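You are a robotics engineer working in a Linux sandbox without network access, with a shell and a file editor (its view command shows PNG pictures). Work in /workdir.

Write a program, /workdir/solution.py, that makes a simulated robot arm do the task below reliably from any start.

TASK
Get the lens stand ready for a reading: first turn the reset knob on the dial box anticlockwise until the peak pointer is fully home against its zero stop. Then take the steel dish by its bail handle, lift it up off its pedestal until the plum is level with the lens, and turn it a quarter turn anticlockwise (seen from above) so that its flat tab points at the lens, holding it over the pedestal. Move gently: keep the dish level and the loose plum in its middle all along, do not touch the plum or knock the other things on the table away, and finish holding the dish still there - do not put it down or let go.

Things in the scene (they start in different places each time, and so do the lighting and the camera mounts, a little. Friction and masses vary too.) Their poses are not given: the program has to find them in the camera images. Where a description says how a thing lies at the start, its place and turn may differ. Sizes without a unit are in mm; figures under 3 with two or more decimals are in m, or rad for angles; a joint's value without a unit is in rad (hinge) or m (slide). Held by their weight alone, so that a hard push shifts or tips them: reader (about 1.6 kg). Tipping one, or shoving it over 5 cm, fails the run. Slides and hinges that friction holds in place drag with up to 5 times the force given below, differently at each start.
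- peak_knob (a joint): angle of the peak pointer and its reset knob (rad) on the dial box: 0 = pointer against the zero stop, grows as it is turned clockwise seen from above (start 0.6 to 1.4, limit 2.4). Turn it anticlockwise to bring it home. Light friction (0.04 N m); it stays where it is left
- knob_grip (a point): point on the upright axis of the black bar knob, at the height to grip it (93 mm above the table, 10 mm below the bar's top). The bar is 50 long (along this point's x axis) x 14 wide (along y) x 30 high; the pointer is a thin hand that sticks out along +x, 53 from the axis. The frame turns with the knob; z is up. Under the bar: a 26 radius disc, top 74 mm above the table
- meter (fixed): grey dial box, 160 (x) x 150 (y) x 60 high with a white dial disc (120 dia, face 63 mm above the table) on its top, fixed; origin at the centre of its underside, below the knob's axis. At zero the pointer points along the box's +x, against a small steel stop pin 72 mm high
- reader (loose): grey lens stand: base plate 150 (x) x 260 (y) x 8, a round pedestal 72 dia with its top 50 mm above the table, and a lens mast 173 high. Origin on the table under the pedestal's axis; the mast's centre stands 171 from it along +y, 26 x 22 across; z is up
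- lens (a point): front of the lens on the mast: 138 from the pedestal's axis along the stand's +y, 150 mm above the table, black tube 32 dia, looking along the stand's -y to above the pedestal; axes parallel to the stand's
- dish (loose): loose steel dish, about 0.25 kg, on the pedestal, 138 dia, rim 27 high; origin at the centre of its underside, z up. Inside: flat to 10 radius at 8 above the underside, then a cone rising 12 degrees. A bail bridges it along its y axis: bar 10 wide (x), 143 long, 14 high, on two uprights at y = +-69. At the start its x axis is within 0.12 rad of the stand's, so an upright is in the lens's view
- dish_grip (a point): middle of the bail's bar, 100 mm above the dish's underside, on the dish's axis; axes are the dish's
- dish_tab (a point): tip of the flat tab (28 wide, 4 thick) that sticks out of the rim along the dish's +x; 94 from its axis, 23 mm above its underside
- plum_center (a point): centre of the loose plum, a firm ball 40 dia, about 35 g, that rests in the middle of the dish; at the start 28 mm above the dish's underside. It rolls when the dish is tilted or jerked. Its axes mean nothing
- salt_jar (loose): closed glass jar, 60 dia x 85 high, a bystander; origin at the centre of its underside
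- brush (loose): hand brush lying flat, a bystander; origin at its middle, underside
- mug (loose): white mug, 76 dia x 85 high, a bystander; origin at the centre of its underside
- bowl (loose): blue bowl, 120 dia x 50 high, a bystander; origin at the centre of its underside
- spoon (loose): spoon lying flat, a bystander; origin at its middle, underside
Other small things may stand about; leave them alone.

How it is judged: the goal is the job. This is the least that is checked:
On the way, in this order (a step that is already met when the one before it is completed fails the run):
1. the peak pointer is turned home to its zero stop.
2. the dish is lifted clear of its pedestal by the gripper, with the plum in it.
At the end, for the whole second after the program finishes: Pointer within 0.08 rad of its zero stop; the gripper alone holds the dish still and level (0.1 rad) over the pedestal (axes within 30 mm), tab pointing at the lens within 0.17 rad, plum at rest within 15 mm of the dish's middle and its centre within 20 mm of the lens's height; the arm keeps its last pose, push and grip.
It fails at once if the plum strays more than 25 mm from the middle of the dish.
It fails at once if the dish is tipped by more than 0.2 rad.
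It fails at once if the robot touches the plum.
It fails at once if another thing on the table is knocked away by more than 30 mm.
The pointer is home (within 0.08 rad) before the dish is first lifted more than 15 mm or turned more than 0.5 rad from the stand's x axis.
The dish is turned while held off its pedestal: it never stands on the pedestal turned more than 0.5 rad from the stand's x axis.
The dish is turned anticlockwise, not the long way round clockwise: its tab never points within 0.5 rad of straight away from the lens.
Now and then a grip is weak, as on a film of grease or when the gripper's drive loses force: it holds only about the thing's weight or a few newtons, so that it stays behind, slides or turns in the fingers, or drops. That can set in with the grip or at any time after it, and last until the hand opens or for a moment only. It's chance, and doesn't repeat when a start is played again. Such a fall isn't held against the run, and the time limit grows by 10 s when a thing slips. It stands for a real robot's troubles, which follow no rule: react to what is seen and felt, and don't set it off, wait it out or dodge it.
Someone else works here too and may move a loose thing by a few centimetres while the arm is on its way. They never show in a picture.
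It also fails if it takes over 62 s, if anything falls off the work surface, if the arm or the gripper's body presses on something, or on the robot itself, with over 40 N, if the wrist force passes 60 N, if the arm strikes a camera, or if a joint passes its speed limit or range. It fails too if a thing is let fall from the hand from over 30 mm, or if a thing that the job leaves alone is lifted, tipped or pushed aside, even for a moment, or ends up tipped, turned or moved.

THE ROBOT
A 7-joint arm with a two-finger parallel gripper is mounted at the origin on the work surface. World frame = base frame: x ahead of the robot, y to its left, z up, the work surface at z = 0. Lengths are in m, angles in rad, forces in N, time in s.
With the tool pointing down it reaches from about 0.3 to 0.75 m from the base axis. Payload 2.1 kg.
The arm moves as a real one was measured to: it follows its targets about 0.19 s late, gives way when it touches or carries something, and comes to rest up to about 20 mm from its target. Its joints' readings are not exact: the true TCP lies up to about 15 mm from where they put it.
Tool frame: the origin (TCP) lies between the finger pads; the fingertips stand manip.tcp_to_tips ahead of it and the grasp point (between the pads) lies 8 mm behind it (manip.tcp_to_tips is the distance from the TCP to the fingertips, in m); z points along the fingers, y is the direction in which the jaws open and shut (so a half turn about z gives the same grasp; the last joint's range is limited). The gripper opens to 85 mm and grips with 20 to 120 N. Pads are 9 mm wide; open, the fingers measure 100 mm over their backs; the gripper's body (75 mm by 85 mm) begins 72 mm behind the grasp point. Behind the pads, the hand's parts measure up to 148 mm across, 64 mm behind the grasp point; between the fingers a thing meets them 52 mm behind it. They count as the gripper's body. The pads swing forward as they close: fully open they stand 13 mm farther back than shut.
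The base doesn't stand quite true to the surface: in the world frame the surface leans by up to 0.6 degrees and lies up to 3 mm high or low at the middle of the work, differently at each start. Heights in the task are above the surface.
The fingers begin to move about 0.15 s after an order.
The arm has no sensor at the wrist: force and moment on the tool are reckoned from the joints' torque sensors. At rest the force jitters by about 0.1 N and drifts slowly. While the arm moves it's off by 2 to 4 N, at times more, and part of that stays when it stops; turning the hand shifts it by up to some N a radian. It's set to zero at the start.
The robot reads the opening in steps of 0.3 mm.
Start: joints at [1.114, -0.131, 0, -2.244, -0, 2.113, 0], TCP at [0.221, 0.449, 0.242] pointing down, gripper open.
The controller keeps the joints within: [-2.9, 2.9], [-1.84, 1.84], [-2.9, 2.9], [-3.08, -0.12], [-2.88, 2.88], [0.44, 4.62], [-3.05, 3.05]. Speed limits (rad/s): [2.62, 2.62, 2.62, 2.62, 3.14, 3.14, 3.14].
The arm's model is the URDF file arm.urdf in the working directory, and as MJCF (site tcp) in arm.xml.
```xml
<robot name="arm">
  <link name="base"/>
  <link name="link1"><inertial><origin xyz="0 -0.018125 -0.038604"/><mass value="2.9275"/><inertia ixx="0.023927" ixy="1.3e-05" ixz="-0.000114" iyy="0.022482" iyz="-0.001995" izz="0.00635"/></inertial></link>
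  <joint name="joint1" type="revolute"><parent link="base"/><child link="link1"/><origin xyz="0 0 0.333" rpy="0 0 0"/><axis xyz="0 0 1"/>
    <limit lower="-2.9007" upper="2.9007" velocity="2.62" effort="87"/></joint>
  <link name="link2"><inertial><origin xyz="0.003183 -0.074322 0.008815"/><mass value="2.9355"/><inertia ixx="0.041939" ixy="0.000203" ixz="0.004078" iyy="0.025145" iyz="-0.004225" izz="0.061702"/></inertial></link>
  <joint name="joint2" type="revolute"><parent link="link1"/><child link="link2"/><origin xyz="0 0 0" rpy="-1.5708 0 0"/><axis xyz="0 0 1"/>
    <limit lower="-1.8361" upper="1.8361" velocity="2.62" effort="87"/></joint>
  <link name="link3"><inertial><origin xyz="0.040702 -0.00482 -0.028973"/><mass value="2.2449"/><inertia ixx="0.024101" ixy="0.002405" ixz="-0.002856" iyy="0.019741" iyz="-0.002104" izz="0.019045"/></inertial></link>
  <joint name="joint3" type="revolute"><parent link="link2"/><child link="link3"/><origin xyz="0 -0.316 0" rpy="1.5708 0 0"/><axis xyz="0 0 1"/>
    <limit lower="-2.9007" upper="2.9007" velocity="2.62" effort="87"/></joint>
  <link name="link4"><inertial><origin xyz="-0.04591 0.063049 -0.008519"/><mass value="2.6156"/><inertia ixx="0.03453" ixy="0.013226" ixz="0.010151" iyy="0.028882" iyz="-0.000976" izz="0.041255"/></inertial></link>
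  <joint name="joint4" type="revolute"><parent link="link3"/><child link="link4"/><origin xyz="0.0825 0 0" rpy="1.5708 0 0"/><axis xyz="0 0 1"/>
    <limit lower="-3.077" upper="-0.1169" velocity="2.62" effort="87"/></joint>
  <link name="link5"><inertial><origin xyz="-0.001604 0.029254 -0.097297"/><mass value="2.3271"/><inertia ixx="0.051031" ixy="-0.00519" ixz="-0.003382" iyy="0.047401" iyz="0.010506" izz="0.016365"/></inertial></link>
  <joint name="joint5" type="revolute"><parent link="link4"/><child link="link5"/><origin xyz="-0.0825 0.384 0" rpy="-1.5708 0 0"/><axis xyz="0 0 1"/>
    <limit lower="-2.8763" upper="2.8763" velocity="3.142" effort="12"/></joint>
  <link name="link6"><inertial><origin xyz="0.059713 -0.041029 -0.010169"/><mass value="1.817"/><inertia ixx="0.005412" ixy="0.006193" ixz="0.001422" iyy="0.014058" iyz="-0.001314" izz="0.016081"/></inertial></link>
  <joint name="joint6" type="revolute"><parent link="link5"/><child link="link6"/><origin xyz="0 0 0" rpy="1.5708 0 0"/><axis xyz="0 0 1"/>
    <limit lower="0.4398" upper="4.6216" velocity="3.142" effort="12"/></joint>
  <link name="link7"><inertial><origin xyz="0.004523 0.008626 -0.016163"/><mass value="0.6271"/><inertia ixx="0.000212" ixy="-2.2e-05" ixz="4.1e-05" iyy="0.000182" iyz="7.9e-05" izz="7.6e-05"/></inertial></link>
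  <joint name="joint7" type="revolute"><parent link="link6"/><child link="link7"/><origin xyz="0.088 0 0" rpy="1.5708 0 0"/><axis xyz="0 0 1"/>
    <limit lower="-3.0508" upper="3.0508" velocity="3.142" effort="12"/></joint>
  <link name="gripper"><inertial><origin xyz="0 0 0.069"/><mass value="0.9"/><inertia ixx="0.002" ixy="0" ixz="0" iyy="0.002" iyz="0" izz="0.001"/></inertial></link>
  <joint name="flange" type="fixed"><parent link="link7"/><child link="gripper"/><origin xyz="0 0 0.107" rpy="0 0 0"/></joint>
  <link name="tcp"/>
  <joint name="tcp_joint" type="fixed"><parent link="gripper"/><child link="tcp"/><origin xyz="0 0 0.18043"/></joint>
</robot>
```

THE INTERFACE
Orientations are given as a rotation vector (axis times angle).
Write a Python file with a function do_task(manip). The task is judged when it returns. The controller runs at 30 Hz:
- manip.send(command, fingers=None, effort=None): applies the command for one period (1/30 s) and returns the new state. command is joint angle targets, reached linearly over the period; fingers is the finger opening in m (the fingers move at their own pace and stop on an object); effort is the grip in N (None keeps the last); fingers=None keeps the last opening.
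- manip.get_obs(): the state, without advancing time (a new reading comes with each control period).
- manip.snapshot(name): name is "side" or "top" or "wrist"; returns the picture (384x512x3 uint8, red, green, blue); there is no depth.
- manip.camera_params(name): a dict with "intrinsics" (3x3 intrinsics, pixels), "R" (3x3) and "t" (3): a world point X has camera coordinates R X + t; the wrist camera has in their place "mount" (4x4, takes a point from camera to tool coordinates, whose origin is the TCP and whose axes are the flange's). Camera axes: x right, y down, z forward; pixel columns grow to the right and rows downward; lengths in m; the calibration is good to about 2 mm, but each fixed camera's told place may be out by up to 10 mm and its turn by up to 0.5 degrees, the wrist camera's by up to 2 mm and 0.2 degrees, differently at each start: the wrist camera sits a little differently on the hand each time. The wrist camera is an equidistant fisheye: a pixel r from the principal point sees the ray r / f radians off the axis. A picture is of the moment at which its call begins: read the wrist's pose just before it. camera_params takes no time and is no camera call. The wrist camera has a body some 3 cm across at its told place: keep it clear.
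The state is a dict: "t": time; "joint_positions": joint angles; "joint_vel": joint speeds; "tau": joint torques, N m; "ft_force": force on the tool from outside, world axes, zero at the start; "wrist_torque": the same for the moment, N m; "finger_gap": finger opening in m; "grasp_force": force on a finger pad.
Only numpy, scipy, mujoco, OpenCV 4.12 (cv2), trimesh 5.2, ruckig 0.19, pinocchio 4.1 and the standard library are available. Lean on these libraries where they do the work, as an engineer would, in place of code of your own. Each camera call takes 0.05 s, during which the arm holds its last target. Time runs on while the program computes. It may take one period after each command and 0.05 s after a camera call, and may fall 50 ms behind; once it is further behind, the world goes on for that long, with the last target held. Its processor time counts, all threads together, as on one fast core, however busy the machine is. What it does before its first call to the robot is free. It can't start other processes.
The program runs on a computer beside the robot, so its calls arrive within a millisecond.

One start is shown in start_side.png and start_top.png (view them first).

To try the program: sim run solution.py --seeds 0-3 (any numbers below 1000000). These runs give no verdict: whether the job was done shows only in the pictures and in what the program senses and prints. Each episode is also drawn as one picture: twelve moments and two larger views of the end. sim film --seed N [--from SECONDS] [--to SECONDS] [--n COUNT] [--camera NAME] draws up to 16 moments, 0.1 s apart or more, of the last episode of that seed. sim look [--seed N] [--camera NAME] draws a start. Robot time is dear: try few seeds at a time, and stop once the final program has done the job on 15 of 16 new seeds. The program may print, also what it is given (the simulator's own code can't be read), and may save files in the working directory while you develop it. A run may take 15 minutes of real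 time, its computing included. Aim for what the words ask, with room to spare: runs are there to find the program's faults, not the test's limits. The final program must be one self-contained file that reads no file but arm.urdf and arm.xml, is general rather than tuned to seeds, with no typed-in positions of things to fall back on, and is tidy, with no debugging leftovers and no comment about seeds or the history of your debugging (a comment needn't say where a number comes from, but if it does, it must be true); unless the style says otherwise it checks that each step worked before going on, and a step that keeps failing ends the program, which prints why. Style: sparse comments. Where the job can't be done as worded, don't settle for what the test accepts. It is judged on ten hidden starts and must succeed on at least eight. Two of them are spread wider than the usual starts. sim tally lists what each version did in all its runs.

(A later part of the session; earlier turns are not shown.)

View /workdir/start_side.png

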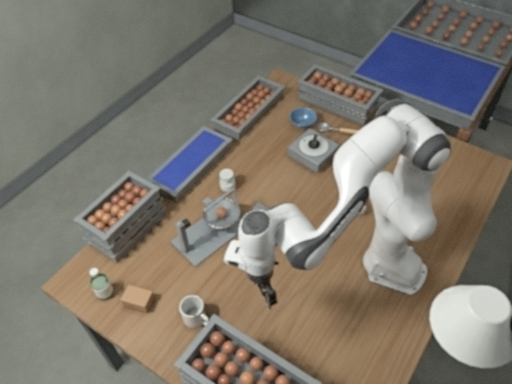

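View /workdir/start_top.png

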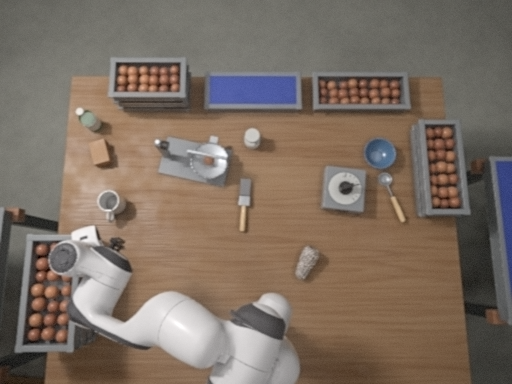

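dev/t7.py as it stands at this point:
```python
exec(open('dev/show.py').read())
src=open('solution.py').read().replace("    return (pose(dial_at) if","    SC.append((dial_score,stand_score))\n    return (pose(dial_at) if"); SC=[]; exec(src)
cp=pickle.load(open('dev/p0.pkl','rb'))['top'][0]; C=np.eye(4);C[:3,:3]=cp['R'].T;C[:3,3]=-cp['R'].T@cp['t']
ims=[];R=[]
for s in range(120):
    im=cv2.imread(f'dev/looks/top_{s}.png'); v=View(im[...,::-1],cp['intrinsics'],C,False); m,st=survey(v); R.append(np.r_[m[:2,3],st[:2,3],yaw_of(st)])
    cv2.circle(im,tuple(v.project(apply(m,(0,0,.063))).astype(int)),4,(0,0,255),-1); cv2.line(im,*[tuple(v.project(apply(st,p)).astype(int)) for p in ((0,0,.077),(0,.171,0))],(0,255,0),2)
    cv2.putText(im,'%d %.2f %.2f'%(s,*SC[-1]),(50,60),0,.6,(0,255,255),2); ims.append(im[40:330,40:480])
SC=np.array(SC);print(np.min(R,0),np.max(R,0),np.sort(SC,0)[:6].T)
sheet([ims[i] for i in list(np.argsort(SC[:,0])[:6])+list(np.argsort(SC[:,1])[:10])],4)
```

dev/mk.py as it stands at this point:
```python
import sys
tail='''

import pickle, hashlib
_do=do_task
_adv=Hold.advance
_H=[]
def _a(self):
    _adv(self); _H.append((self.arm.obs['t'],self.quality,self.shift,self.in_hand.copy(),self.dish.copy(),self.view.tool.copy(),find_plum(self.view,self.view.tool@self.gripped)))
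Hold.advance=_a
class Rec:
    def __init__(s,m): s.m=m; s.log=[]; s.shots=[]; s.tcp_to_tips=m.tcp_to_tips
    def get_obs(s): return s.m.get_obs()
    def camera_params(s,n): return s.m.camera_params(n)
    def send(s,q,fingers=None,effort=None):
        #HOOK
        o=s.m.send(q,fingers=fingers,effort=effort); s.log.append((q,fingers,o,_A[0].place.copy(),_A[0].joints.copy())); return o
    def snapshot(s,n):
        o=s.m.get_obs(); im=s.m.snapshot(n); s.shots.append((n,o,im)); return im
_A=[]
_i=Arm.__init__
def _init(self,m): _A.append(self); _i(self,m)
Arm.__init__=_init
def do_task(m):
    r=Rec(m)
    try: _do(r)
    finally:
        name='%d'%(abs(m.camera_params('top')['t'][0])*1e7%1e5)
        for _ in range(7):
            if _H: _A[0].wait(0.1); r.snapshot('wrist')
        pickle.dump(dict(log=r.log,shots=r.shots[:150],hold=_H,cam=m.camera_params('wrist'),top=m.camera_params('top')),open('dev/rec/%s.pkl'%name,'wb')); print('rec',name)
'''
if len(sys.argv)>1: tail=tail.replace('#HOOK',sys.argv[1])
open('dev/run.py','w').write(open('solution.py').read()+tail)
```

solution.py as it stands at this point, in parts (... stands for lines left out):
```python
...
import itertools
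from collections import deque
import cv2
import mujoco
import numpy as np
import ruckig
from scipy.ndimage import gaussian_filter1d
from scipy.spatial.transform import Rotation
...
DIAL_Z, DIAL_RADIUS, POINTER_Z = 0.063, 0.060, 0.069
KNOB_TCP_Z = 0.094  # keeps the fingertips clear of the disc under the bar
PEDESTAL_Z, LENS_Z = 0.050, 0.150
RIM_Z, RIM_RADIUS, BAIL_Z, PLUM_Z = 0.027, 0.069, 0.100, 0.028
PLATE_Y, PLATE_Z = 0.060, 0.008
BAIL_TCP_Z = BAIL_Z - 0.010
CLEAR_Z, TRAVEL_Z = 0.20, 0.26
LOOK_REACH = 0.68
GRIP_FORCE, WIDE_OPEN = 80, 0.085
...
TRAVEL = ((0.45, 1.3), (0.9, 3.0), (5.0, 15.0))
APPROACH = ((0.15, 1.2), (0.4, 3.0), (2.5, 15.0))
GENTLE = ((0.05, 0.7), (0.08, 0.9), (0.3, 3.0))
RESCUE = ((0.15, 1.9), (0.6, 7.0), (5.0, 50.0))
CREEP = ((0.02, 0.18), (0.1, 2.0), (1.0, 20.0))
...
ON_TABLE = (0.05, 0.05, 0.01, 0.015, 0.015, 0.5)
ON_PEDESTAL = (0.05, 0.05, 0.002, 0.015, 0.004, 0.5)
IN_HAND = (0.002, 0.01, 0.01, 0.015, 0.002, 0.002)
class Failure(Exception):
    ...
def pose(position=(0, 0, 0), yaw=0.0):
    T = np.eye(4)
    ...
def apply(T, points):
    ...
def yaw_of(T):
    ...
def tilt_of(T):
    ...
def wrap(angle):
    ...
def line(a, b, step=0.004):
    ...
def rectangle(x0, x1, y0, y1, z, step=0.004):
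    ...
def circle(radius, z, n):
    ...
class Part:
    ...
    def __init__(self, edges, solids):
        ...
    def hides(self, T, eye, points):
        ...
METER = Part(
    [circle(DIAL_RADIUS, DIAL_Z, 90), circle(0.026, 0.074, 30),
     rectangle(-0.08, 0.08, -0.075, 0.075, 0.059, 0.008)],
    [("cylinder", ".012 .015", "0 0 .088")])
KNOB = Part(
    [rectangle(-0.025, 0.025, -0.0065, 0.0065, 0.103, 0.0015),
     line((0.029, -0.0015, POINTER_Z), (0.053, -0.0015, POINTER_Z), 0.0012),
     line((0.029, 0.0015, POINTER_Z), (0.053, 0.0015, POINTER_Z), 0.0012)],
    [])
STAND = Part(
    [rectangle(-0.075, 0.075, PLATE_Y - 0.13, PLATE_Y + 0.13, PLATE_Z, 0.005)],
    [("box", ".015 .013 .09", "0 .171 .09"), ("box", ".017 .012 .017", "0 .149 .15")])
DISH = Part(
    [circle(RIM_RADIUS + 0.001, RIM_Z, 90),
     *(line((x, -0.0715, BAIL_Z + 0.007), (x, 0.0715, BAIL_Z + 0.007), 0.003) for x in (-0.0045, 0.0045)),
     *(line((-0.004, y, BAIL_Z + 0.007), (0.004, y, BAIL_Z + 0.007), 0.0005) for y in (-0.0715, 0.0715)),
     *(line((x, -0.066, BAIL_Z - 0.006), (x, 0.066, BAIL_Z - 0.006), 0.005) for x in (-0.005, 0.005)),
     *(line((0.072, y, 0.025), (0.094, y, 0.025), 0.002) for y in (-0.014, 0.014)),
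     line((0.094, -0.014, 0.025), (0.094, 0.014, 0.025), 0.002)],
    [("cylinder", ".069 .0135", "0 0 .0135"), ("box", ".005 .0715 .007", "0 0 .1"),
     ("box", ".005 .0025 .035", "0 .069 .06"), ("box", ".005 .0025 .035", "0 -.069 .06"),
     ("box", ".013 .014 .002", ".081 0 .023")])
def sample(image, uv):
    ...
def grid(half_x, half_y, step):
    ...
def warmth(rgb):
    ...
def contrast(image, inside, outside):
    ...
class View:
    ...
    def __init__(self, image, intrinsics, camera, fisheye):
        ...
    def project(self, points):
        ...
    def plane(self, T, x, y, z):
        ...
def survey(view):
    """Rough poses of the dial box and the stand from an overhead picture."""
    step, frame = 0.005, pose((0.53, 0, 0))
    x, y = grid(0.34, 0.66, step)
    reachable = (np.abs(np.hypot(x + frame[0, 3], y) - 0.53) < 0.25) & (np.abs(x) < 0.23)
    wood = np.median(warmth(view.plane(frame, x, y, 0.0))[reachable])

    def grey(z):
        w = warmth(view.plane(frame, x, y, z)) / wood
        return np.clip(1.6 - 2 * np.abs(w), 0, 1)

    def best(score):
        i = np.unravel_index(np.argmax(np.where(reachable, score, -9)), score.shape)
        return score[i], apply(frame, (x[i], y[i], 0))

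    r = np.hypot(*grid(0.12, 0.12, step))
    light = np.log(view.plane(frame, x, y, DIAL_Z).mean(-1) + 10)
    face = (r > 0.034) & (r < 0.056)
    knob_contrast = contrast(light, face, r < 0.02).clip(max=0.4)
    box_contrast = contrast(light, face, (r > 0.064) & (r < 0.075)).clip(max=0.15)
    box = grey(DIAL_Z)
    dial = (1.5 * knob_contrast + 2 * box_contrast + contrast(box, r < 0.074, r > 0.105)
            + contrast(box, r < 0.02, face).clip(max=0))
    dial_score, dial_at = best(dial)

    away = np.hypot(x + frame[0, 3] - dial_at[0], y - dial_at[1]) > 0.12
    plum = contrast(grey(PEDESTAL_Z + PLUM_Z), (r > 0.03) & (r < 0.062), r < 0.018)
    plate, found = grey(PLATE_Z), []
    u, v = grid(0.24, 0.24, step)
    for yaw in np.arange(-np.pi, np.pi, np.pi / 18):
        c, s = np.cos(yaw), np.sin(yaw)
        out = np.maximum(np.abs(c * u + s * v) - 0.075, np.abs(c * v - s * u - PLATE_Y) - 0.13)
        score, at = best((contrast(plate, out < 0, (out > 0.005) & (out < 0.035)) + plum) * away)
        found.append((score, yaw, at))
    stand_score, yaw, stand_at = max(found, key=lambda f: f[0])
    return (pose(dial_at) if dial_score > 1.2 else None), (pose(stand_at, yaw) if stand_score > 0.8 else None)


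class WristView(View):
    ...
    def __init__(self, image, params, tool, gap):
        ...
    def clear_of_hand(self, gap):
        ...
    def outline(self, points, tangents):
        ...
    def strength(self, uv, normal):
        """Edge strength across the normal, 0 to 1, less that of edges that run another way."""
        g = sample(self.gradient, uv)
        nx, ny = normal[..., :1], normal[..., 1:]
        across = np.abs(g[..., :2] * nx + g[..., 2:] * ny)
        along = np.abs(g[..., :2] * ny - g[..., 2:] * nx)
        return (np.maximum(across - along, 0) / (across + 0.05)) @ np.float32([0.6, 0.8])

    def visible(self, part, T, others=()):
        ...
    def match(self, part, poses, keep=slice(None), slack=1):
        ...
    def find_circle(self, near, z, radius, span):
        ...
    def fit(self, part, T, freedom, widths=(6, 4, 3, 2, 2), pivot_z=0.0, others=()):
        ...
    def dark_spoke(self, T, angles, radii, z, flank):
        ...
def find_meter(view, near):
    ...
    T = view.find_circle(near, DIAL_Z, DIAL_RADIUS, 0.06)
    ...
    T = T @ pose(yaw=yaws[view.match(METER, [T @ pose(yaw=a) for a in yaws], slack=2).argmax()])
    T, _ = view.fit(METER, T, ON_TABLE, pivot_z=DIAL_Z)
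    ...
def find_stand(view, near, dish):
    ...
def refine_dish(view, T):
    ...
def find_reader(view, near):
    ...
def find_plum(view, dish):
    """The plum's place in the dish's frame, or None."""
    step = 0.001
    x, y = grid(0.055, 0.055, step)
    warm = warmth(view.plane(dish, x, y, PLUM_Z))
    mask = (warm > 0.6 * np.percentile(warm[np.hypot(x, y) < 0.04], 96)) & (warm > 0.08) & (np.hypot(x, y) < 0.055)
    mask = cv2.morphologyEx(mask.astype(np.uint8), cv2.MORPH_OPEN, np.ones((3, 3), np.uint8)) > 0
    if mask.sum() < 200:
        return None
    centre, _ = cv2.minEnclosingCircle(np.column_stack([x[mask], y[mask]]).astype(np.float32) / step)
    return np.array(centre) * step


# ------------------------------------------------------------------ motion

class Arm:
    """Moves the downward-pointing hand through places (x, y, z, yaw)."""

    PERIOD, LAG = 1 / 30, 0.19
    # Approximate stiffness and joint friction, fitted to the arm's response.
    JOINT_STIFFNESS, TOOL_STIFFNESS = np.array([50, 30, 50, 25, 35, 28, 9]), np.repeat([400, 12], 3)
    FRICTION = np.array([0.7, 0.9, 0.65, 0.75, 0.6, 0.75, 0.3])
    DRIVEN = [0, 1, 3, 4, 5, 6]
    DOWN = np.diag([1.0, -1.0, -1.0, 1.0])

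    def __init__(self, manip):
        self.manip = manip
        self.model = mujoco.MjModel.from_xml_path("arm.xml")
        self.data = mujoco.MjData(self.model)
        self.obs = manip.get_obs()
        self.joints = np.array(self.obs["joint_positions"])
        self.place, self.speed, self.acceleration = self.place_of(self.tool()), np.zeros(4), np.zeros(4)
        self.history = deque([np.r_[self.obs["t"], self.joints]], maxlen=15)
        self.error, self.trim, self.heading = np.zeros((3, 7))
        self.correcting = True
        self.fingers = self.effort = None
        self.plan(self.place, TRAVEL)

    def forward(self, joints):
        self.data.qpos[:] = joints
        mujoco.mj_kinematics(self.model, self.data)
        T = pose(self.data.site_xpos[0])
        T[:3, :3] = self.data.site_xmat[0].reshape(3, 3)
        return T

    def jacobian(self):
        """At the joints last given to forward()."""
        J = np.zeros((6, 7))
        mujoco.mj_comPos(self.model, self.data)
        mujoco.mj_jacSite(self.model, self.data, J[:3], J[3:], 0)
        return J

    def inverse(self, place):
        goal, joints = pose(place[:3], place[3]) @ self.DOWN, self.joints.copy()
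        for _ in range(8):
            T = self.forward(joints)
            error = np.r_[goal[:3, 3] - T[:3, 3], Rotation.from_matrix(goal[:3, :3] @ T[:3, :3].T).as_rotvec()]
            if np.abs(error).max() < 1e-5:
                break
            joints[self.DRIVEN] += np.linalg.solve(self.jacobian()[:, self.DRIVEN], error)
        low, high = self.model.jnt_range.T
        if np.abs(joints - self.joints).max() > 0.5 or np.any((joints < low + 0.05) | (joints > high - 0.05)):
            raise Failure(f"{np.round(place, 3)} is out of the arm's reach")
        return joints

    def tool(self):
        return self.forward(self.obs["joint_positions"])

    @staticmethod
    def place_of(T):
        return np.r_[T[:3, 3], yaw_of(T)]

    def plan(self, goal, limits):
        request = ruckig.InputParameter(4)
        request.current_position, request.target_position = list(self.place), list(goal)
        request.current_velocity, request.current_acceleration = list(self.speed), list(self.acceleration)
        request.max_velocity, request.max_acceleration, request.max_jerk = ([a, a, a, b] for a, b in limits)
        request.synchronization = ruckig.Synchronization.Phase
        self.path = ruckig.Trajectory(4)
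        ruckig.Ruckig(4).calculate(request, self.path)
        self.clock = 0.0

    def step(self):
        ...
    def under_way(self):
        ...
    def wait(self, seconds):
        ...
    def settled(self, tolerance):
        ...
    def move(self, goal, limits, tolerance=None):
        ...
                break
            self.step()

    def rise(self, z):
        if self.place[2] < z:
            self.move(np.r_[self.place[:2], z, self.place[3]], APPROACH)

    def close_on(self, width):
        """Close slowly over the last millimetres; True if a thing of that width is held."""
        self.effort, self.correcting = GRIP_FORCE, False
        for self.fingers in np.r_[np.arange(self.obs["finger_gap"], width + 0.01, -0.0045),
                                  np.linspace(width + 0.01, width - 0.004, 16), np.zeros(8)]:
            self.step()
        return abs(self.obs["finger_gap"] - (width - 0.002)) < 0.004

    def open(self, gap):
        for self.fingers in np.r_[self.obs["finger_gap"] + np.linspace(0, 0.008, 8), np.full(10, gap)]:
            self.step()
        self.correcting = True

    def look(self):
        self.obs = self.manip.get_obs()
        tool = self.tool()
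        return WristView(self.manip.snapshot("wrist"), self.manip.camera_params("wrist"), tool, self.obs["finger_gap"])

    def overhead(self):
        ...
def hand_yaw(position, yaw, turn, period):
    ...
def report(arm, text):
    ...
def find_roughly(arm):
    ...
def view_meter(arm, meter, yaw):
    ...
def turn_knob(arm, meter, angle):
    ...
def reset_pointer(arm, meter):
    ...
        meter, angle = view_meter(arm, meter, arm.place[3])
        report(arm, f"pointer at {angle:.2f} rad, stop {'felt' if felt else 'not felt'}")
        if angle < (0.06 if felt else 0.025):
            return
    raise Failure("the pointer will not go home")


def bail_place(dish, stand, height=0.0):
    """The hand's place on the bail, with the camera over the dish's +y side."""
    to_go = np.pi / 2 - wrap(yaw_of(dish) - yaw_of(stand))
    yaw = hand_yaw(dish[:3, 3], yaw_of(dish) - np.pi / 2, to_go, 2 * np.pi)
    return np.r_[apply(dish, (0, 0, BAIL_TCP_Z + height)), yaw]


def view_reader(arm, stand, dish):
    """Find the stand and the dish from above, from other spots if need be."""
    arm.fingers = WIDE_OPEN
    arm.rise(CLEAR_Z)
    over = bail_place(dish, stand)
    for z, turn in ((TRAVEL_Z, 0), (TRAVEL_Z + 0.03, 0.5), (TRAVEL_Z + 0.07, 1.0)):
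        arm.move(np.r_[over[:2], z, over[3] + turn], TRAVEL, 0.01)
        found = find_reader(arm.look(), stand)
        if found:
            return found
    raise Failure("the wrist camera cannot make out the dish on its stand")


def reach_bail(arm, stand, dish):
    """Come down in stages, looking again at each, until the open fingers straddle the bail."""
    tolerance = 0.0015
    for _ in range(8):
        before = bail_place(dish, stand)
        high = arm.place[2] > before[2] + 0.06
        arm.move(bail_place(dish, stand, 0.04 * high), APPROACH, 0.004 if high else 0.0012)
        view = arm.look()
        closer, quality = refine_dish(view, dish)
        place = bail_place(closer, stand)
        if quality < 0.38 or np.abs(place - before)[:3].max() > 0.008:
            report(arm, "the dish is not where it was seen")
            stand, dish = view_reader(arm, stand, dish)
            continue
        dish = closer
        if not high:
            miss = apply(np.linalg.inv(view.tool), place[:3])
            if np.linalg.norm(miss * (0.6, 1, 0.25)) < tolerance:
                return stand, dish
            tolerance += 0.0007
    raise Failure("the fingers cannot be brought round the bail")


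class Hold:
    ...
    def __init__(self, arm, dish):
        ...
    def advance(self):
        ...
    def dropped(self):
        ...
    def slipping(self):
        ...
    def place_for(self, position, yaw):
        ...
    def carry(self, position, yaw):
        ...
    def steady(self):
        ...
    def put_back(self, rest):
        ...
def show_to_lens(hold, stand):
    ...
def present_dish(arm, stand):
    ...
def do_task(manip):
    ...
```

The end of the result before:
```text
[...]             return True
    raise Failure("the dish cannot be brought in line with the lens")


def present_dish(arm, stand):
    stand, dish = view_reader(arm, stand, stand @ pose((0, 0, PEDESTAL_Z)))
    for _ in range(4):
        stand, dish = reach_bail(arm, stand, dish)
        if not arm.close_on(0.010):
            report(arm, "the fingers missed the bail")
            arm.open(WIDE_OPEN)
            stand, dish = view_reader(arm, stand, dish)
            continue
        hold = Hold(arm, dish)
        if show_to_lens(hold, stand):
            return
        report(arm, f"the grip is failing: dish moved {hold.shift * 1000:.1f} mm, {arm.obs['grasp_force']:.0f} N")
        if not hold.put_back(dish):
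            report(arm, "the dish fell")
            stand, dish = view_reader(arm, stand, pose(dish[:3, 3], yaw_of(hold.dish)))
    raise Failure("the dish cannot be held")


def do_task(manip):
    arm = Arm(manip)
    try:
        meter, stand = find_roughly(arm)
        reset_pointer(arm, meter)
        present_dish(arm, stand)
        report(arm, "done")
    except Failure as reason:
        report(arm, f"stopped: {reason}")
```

```bash
cd /workdir; python - <<'E'
s=open('solution.py').read()
s=s.replace('''        for self.fingers in np.r_[np.arange(self.obs["finger_gap"], width + 0.01, -0.0045),
                                  np.linspace(width + 0.01, width - 0.004, 16), np.zeros(8)]:
            self.step()
''','''        self.work_fingers(np.arange(self.obs["finger_gap"], width + 0.01, -0.0045),
                          np.linspace(width + 0.01, width - 0.004, 16), np.zeros(8))
''').replace('''        for self.fingers in np.r_[self.obs["finger_gap"] + np.linspace(0, 0.008, 8), np.full(10, gap)]:
            self.step()
''','''        self.work_fingers(self.obs["finger_gap"] + np.linspace(0, 0.008, 8), np.full(10, gap))
''').replace('''    def close_on(''','''    def work_fingers(self, *gaps):
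        for gap in np.concatenate(gaps):
            self.fingers = float(gap)
            self.step()

    def close_on(''')
s=s.replace("Edge strength across the normal, 0 to 1, less that of edges that run another way.","Strength of the light and colour edges across the normal, less those along it.")
s=s.replace("pose((0.53, 0, 0))\n","pose((0.53, 0, 0))  # the middle of the arm's reach\n")
s=s.replace("# Approximate stiffness and joint friction, fitted to the arm's response.","# Rounded from a fit to the arm's response; the friction is taken a little low.")
s=s.replace("self.place_of(self.tool()), np.zeros(4), np.zeros(4)","np.r_[tool[:3, 3], yaw_of(tool)], np.zeros(4), np.zeros(4)").replace("        self.place, self.speed, self.acceleration = np.r_[tool","        tool = self.tool()\n        self.place, self.speed, self.acceleration = np.r_[tool")
s=s.replace('''    @staticmethod
    def place_of(T):
        return np.r_[T[:3, 3], yaw_of(T)]

''','')
s=s.replace('''open fingers straddle the bail."""''','''open fingers straddle the bail."""''').replace("                return stand, dish\n            tolerance","                return stand, dish\n            tolerance")
open('solution.py','w').write(s)
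E
sed -n 334,440p solution.py
cat > dev/fz.py <<'E'
import sys; sys.path.insert(0,'.')
from solution import *
r=np.random.default_rng(0);A=Arm.__new__(Arm);bad=0;Ls=[TRAVEL,APPROACH,GENTLE,RESCUE,CREEP];worst=0
A.place=np.array([.5,.1,.2,0]);A.speed=np.zeros(4);A.acceleration=np.zeros(4)
for i in range(200000):
    g=A.place+r.normal(size=4)*10.**r.integers(-7,0,4)*(r.random(4)<.7)*(1,1,1,5); g=np.clip(g,-2,2); L=Ls[r.integers(5)]
    try: A.plan(g,L)
    except Exception as e: bad+=1; print(str(e)[:300]) if bad<3 else 0; A.speed*=0;A.acceleration*=0; continue
    t=A.path.duration*(r.random() if r.random()<.2 else 1)+(0 if r.random()<.2 else .02)
    A.place,A.speed,A.acceleration=map(np.array,A.path.at_time(t))
print(bad)
E
python dev/fz.py
```

```text
    scale = view.dark_spoke(T, (yaws[:, None] + ticks).ravel(), radii, DIAL_Z, 0.004).reshape(len(yaws), -1)
    T, quality = view.fit(METER, T @ pose(yaw=yaws[scale.mean(1).argmax()]), ON_TABLE, (4, 3, 2), DIAL_Z)

    # Glare can turn the black pointer white, so its edges and the bar's count for most.
    angles = np.arange(-0.2, 2.5, 0.01)
    poses = [T @ pose(yaw=-a) for a in angles]
    score = (view.match(KNOB, poses, slack=0) + view.match(KNOB, poses, slack=1)
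             + 0.2 * view.dark_spoke(T, -angles, np.linspace(0.032, 0.045, 14), POINTER_Z, 0.005))
    best = gaussian_filter1d(score, 1.5).argmax()
    clear = view.visible(KNOB, poses[best]).all()
    if not clear or quality < 0.45 or scale.mean(1).max() < 0.12 or score[best] < 0.45 or angles[best] < -0.07:
        return None
    return T, angles[best]


def find_stand(view, near, dish):
    shifts, yaws = np.arange(-0.04, 0.041, 0.008), np.arange(-0.3, 0.31, 0.06)
    poses = [near @ pose((x, y, 0), a) for x in shifts for y in shifts for a in yaws]
    score = view.match(STAND, poses, slice(None, None, 4), slack=2)
    fits = [view.fit(STAND, poses[i], ON_TABLE, (8, 5, 3, 2), others=[(DISH, dish)]) for i in np.argsort(score)[-4:]]
    return max(fits, key=lambda f: f[1])


def refine_dish(view, T):
    """The bail shows several parallel edges, so the fit is started from each side of them."""
    starts = [T @ pose((x, 0, 0), a) for x in (0, -0.002, 0.002) for a in (0, -0.03, 0.03)]
    fits = [view.fit(DISH, s, ON_PEDESTAL, (5, 4, 3, 2), RIM_Z) for s in starts]
    return max(fits, key=lambda f: f[1])


def find_reader(view, near):
    """The poses of the stand and of the dish resting on it, or None."""
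    lift = pose((0, 0, PEDESTAL_Z))
    dish = view.find_circle(near @ lift, RIM_Z, RIM_RADIUS, 0.11)
    stand, stand_quality = find_stand(view, dish @ np.linalg.inv(lift), dish)
    dish = view.find_circle(stand @ lift, RIM_Z, RIM_RADIUS, 0.05)
    poses = [dish @ pose((x, y, 0), a) for a in np.arange(-0.6, 2.2, 0.04)
             for x, y in itertools.product((-0.002, 0.002), repeat=2)]
    dish, quality = refine_dish(view, poses[view.match(DISH, poses, slice(None, None, 2), slack=2).argmax()])
    return (stand, dish) if min(stand_quality, quality) > 0.3 else None


def find_plum(view, dish):
    """The plum's place in the dish's frame, or None."""
    step = 0.001
    x, y = grid(0.055, 0.055, step)
    warm = warmth(view.plane(dish, x, y, PLUM_Z))
    mask = (warm > 0.6 * np.percentile(warm[np.hypot(x, y) < 0.04], 96)) & (warm > 0.08) & (np.hypot(x, y) < 0.055)
    mask = cv2.morphologyEx(mask.astype(np.uint8), cv2.MORPH_OPEN, np.ones((3, 3), np.uint8)) > 0
    if mask.sum() < 200:
        return None
    centre, _ = cv2.minEnclosingCircle(np.column_stack([x[mask], y[mask]]).astype(np.float32) / step)
    return np.array(centre) * step


# ------------------------------------------------------------------ motion

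class Arm:
    """Moves the downward-pointing hand through places (x, y, z, yaw)."""

    PERIOD, LAG = 1 / 30, 0.19
    # Rounded from a fit to the arm's response; the friction is taken a little low.
    JOINT_STIFFNESS, TOOL_STIFFNESS = np.array([50, 30, 50, 25, 35, 28, 9]), np.repeat([400, 12], 3)
    FRICTION = np.array([0.7, 0.9, 0.65, 0.75, 0.6, 0.75, 0.3])
    DRIVEN = [0, 1, 3, 4, 5, 6]
    DOWN = np.diag([1.0, -1.0, -1.0, 1.0])

    def __init__(self, manip):
        self.manip = manip
        self.model = mujoco.MjModel.from_xml_path("arm.xml")
        self.data = mujoco.MjData(self.model)
        self.obs = manip.get_obs()
        self.joints = np.array(self.obs["joint_positions"])
        tool = self.tool()
        self.place, self.speed, self.acceleration = np.r_[tool[:3, 3], yaw_of(tool)], np.zeros(4), np.zeros(4)
        self.history = deque([np.r_[self.obs["t"], self.joints]], maxlen=15)
        self.error, self.trim, self.heading = np.zeros((3, 7))
        self.correcting = True
        self.fingers = self.effort = None
        self.plan(self.place, TRAVEL)

    def forward(self, joints):
        self.data.qpos[:] = joints
        mujoco.mj_kinematics(self.model, self.data)
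        T = pose(self.data.site_xpos[0])
        T[:3, :3] = self.data.site_xmat[0].reshape(3, 3)
        return T

    def jacobian(self):
        """At the joints last given to forward()."""
        J = np.zeros((6, 7))
        mujoco.mj_comPos(self.model, self.data)
        mujoco.mj_jacSite(self.model, self.data, J[:3], J[3:], 0)
        return J

    def inverse(self, place):
        goal, joints = pose(place[:3], place[3]) @ self.DOWN, self.joints.copy()
        for _ in range(8):
            T = self.forward(joints)
            error = np.r_[goal[:3, 3] - T[:3, 3], Rotation.from_matrix(goal[:3, :3] @ T[:3, :3].T).as_rotvec()]
            if np.abs(error).max() < 1e-5:
                break
            joints[self.DRIVEN] += np.linalg.solve(self.jacobian()[:, self.DRIVEN], error)
        low, high = self.model.jnt_range.T
        if np.abs(joints - self.joints).max() > 0.5 or np.any((joints < low + 0.05) | (joints > high - 0.05)):
            raise Failure(f"{np.round(place, 3)} is out of the arm's reach")
        return joints

[ruckig] error in step 2 in dof: 3 for t sync: 0.000000 input: 
inp.synchronization = Synchronization.Phase
inp.current_position = [-1.998951197264194, 1.54371747614599, 0.3526582937618055, 1.308031154160951]
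inp.current_velocity = [4.336808689942018e-19, -3.474158572722716e-22, 0, 2.04281036531028

[ruckig] error in step 2 in dof: 3 for t sync: 0.000000 input: 
inp.synchronization = Synchronization.Phase
inp.current_position = [-1.577464723359287, 1.812766210521213, -1.364834398057148, -2]
inp.current_velocity = [-1.734723475976807e-18, 1.01643953670516e-20, -1.01643953670516e-20, 2.220446049
3
```

```bash
cd /workdir; python - <<'E'
s=open('solution.py').read()
s=s.replace("list(self.speed), list(self.acceleration)","(\n            list(self.speed.round(9)), list(self.acceleration.round(9)))")
a=s.index("def bail_place"); b=s.index("    for z, turn in")
s=s[:a]+'''def bail_place(dish, near_yaw, height=0.0):
    """The hand's place on the bail: of the two grips, the one nearer to the given yaw."""
    yaw = near_yaw + wrap(2 * (yaw_of(dish) - np.pi / 2 - near_yaw)) / 2
    return np.r_[apply(dish, (0, 0, BAIL_TCP_Z + height)), yaw]


def bail_yaw(dish, stand):
    """The camera goes on the lens's side, unless that takes the last joint near its limit."""
    to_go = np.pi / 2 - wrap(yaw_of(dish) - yaw_of(stand))
    yaw = hand_yaw(dish[:3, 3], yaw_of(dish) - np.pi / 2, to_go, 2 * np.pi)
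    last_joint = np.arctan2(dish[1, 3], dish[0, 3]) - yaw - np.array([0, to_go])
    return yaw if np.abs(last_joint).max() < 2.55 else hand_yaw(dish[:3, 3], yaw, to_go, np.pi)


def view_reader(arm, stand, dish):
    """Find the stand and the dish from above, from other spots if need be."""
    arm.fingers = WIDE_OPEN
    arm.rise(CLEAR_Z)
    yaw = bail_yaw(dish, stand)
'''+s[b:]
s=s.replace("np.r_[over[:2], z, over[3] + turn]","np.r_[dish[:2, 3], z, yaw + turn]").replace("(TRAVEL_Z + 0.03, 0.5), (TRAVEL_Z + 0.07, 1.0)","(TRAVEL_Z + 0.03, 0.4), (TRAVEL_Z + 0.07, 0.8)")
s=s.replace("before = bail_place(dish, stand)","before = bail_place(dish, arm.place[3])").replace("bail_place(dish, stand, 0.04 * high)","bail_place(dish, arm.place[3], 0.04 * high)").replace("bail_place(closer, stand)","bail_place(closer, arm.place[3])")
open('solution.py','w').write(s)
E
python dev/fz.py; grep -n "bail_place" solution.py
sed -i 's/^SC=np.array(SC);print.*/R=np.array(R); q7=np.arctan2(R[:,3],R[:,2])-R[:,4]+np.pi\/2; i=np.argsort(-q7)[:12]; print(i,q7[i]); sys.exit()/' dev/t7.py; python dev/t7.py
```

```text
0
604:def bail_place(dish, near_yaw, height=0.0):
635:        before = bail_place(dish, arm.place[3])
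637:        arm.move(bail_place(dish, arm.place[3], 0.04 * high), APPROACH, 0.004 if high else 0.0012)
640:        place = bail_place(closer, arm.place[3])
[19 52 89 55 94 58 79 13 16  7 53 33] [2.528  2.5079 2.4981 2.4852 2.4749 2.434  2.424  2.3749 2.3538 2.3499 2.341  2.3341]
```

```bash
cd /workdir; python dev/mk.py; sed -i 's/max() < 2.55/max() < 2.0/' dev/run.py; sim run dev/run.py --seeds 19
```

```text
seed 19: ran (32.55 s, 0.08 s of it while the program computed)
  peaks (forces smoothed over 0.04 s; joint_speed as a share of its limit): {'wrist_N': 7.92, 'joint_speed': 0.48}
  printed:
      2.4 s  pointer at 0.94 rad
     12.6 s  pointer at -0.01 rad, stop felt
     30.1 s  dish off by [ 2.8 -0.7 -2.6] mm, tab by 0.004 rad, tilt 0.027 rad, plum 6.8 mm from the middle
     30.1 s  done
    rec 5014
seed 19 drawn, picture: /workdir/pics/film_16_19.png
1 run
```

View /workdir/pics/film_16_19.png

```bash
cd /workdir; sim run solution.py --seeds 1000-1003
```

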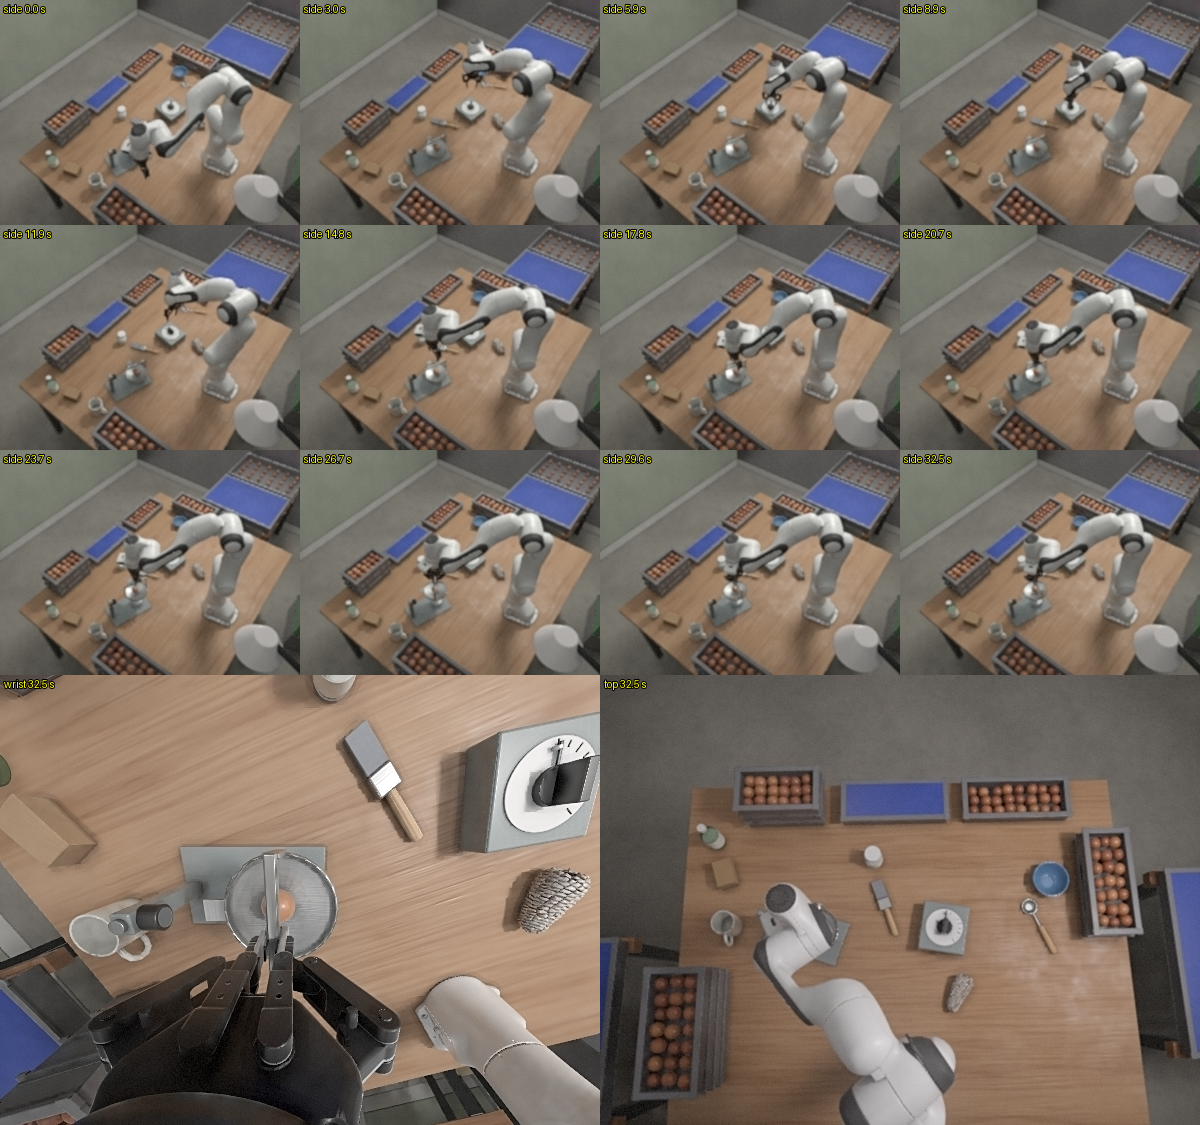

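```text
seed 1000: ran (41.58 s, 0.21 s of it while the program computed)
  peaks (forces smoothed over 0.04 s; joint_speed as a share of its limit): {'wrist_N': 5.83, 'joint_speed': 0.68}
  printed:
      2.8 s  pointer at 1.11 rad
     12.8 s  pointer at 0.00 rad, stop felt
     20.0 s  the grip is failing: dish moved 1.8 mm, 30 N
     23.4 s  the grip is failing: dish moved 0.5 mm, 10 N
     26.9 s  the grip is failing: dish moved 0.8 mm, 12 N
     40.2 s  dish off by [ 5.3 -2.  -0.6] mm, tab by 0.004 rad, tilt 0.035 rad, plum 6.7 mm from the middle
     40.2 s  done
seed 1001: ran (30.42 s, 0.22 s of it while the program computed)
  peaks (forces smoothed over 0.04 s; joint_speed as a share of its limit): {'wrist_N': 8.89, 'joint_speed': 0.45}
  printed:
      1.6 s  pointer at 1.34 rad
     12.9 s  pointer at -0.01 rad, stop felt
     29.1 s  dish off by [-1.5 -5.2 -1.1] mm, tab by -0.004 rad, tilt 0.034 rad, plum 8.2 mm from the middle
     29.1 s  done
seed 1002: ran (35.18 s, 0.22 s of it while the program computed)
  peaks (forces smoothed over 0.04 s; joint_speed as a share of its limit): {'wrist_N': 7.24, 'joint_speed': 0.54}
  printed:
      3.0 s  pointer at 1.26 rad
     13.7 s  pointer at 0.02 rad, stop felt
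     20.2 s  the grip is failing: dish moved 0.3 mm, 12 N
     33.8 s  dish off by [ 2.9 -2.1 -1.2] mm, tab by -0.001 rad, tilt 0.021 rad, plum 8.3 mm from the middle
     33.8 s  done
seed 1003: ran (30.32 s, 0.21 s of it while the program computed)
  peaks (forces smoothed over 0.04 s; joint_speed as a share of its limit): {'wrist_N': 7.01, 'joint_speed': 0.38}
  printed:
      1.9 s  pointer at 1.03 rad
     12.2 s  pointer at 0.01 rad, stop felt
     29.0 s  dish off by [-1.8 -3.1  1.9] mm, tab by -0.003 rad, tilt 0.032 rad, plum 7.7 mm from the middle
     29.0 s  done
seed 1000 drawn, picture: /workdir/pics/film_20_1000.png
seed 1001 drawn, picture: /workdir/pics/film_20_1001.png
seed 1002 drawn, picture: /workdir/pics/film_20_1002.png
seed 1003 drawn, picture: /workdir/pics/film_20_1003.png
4 run
```

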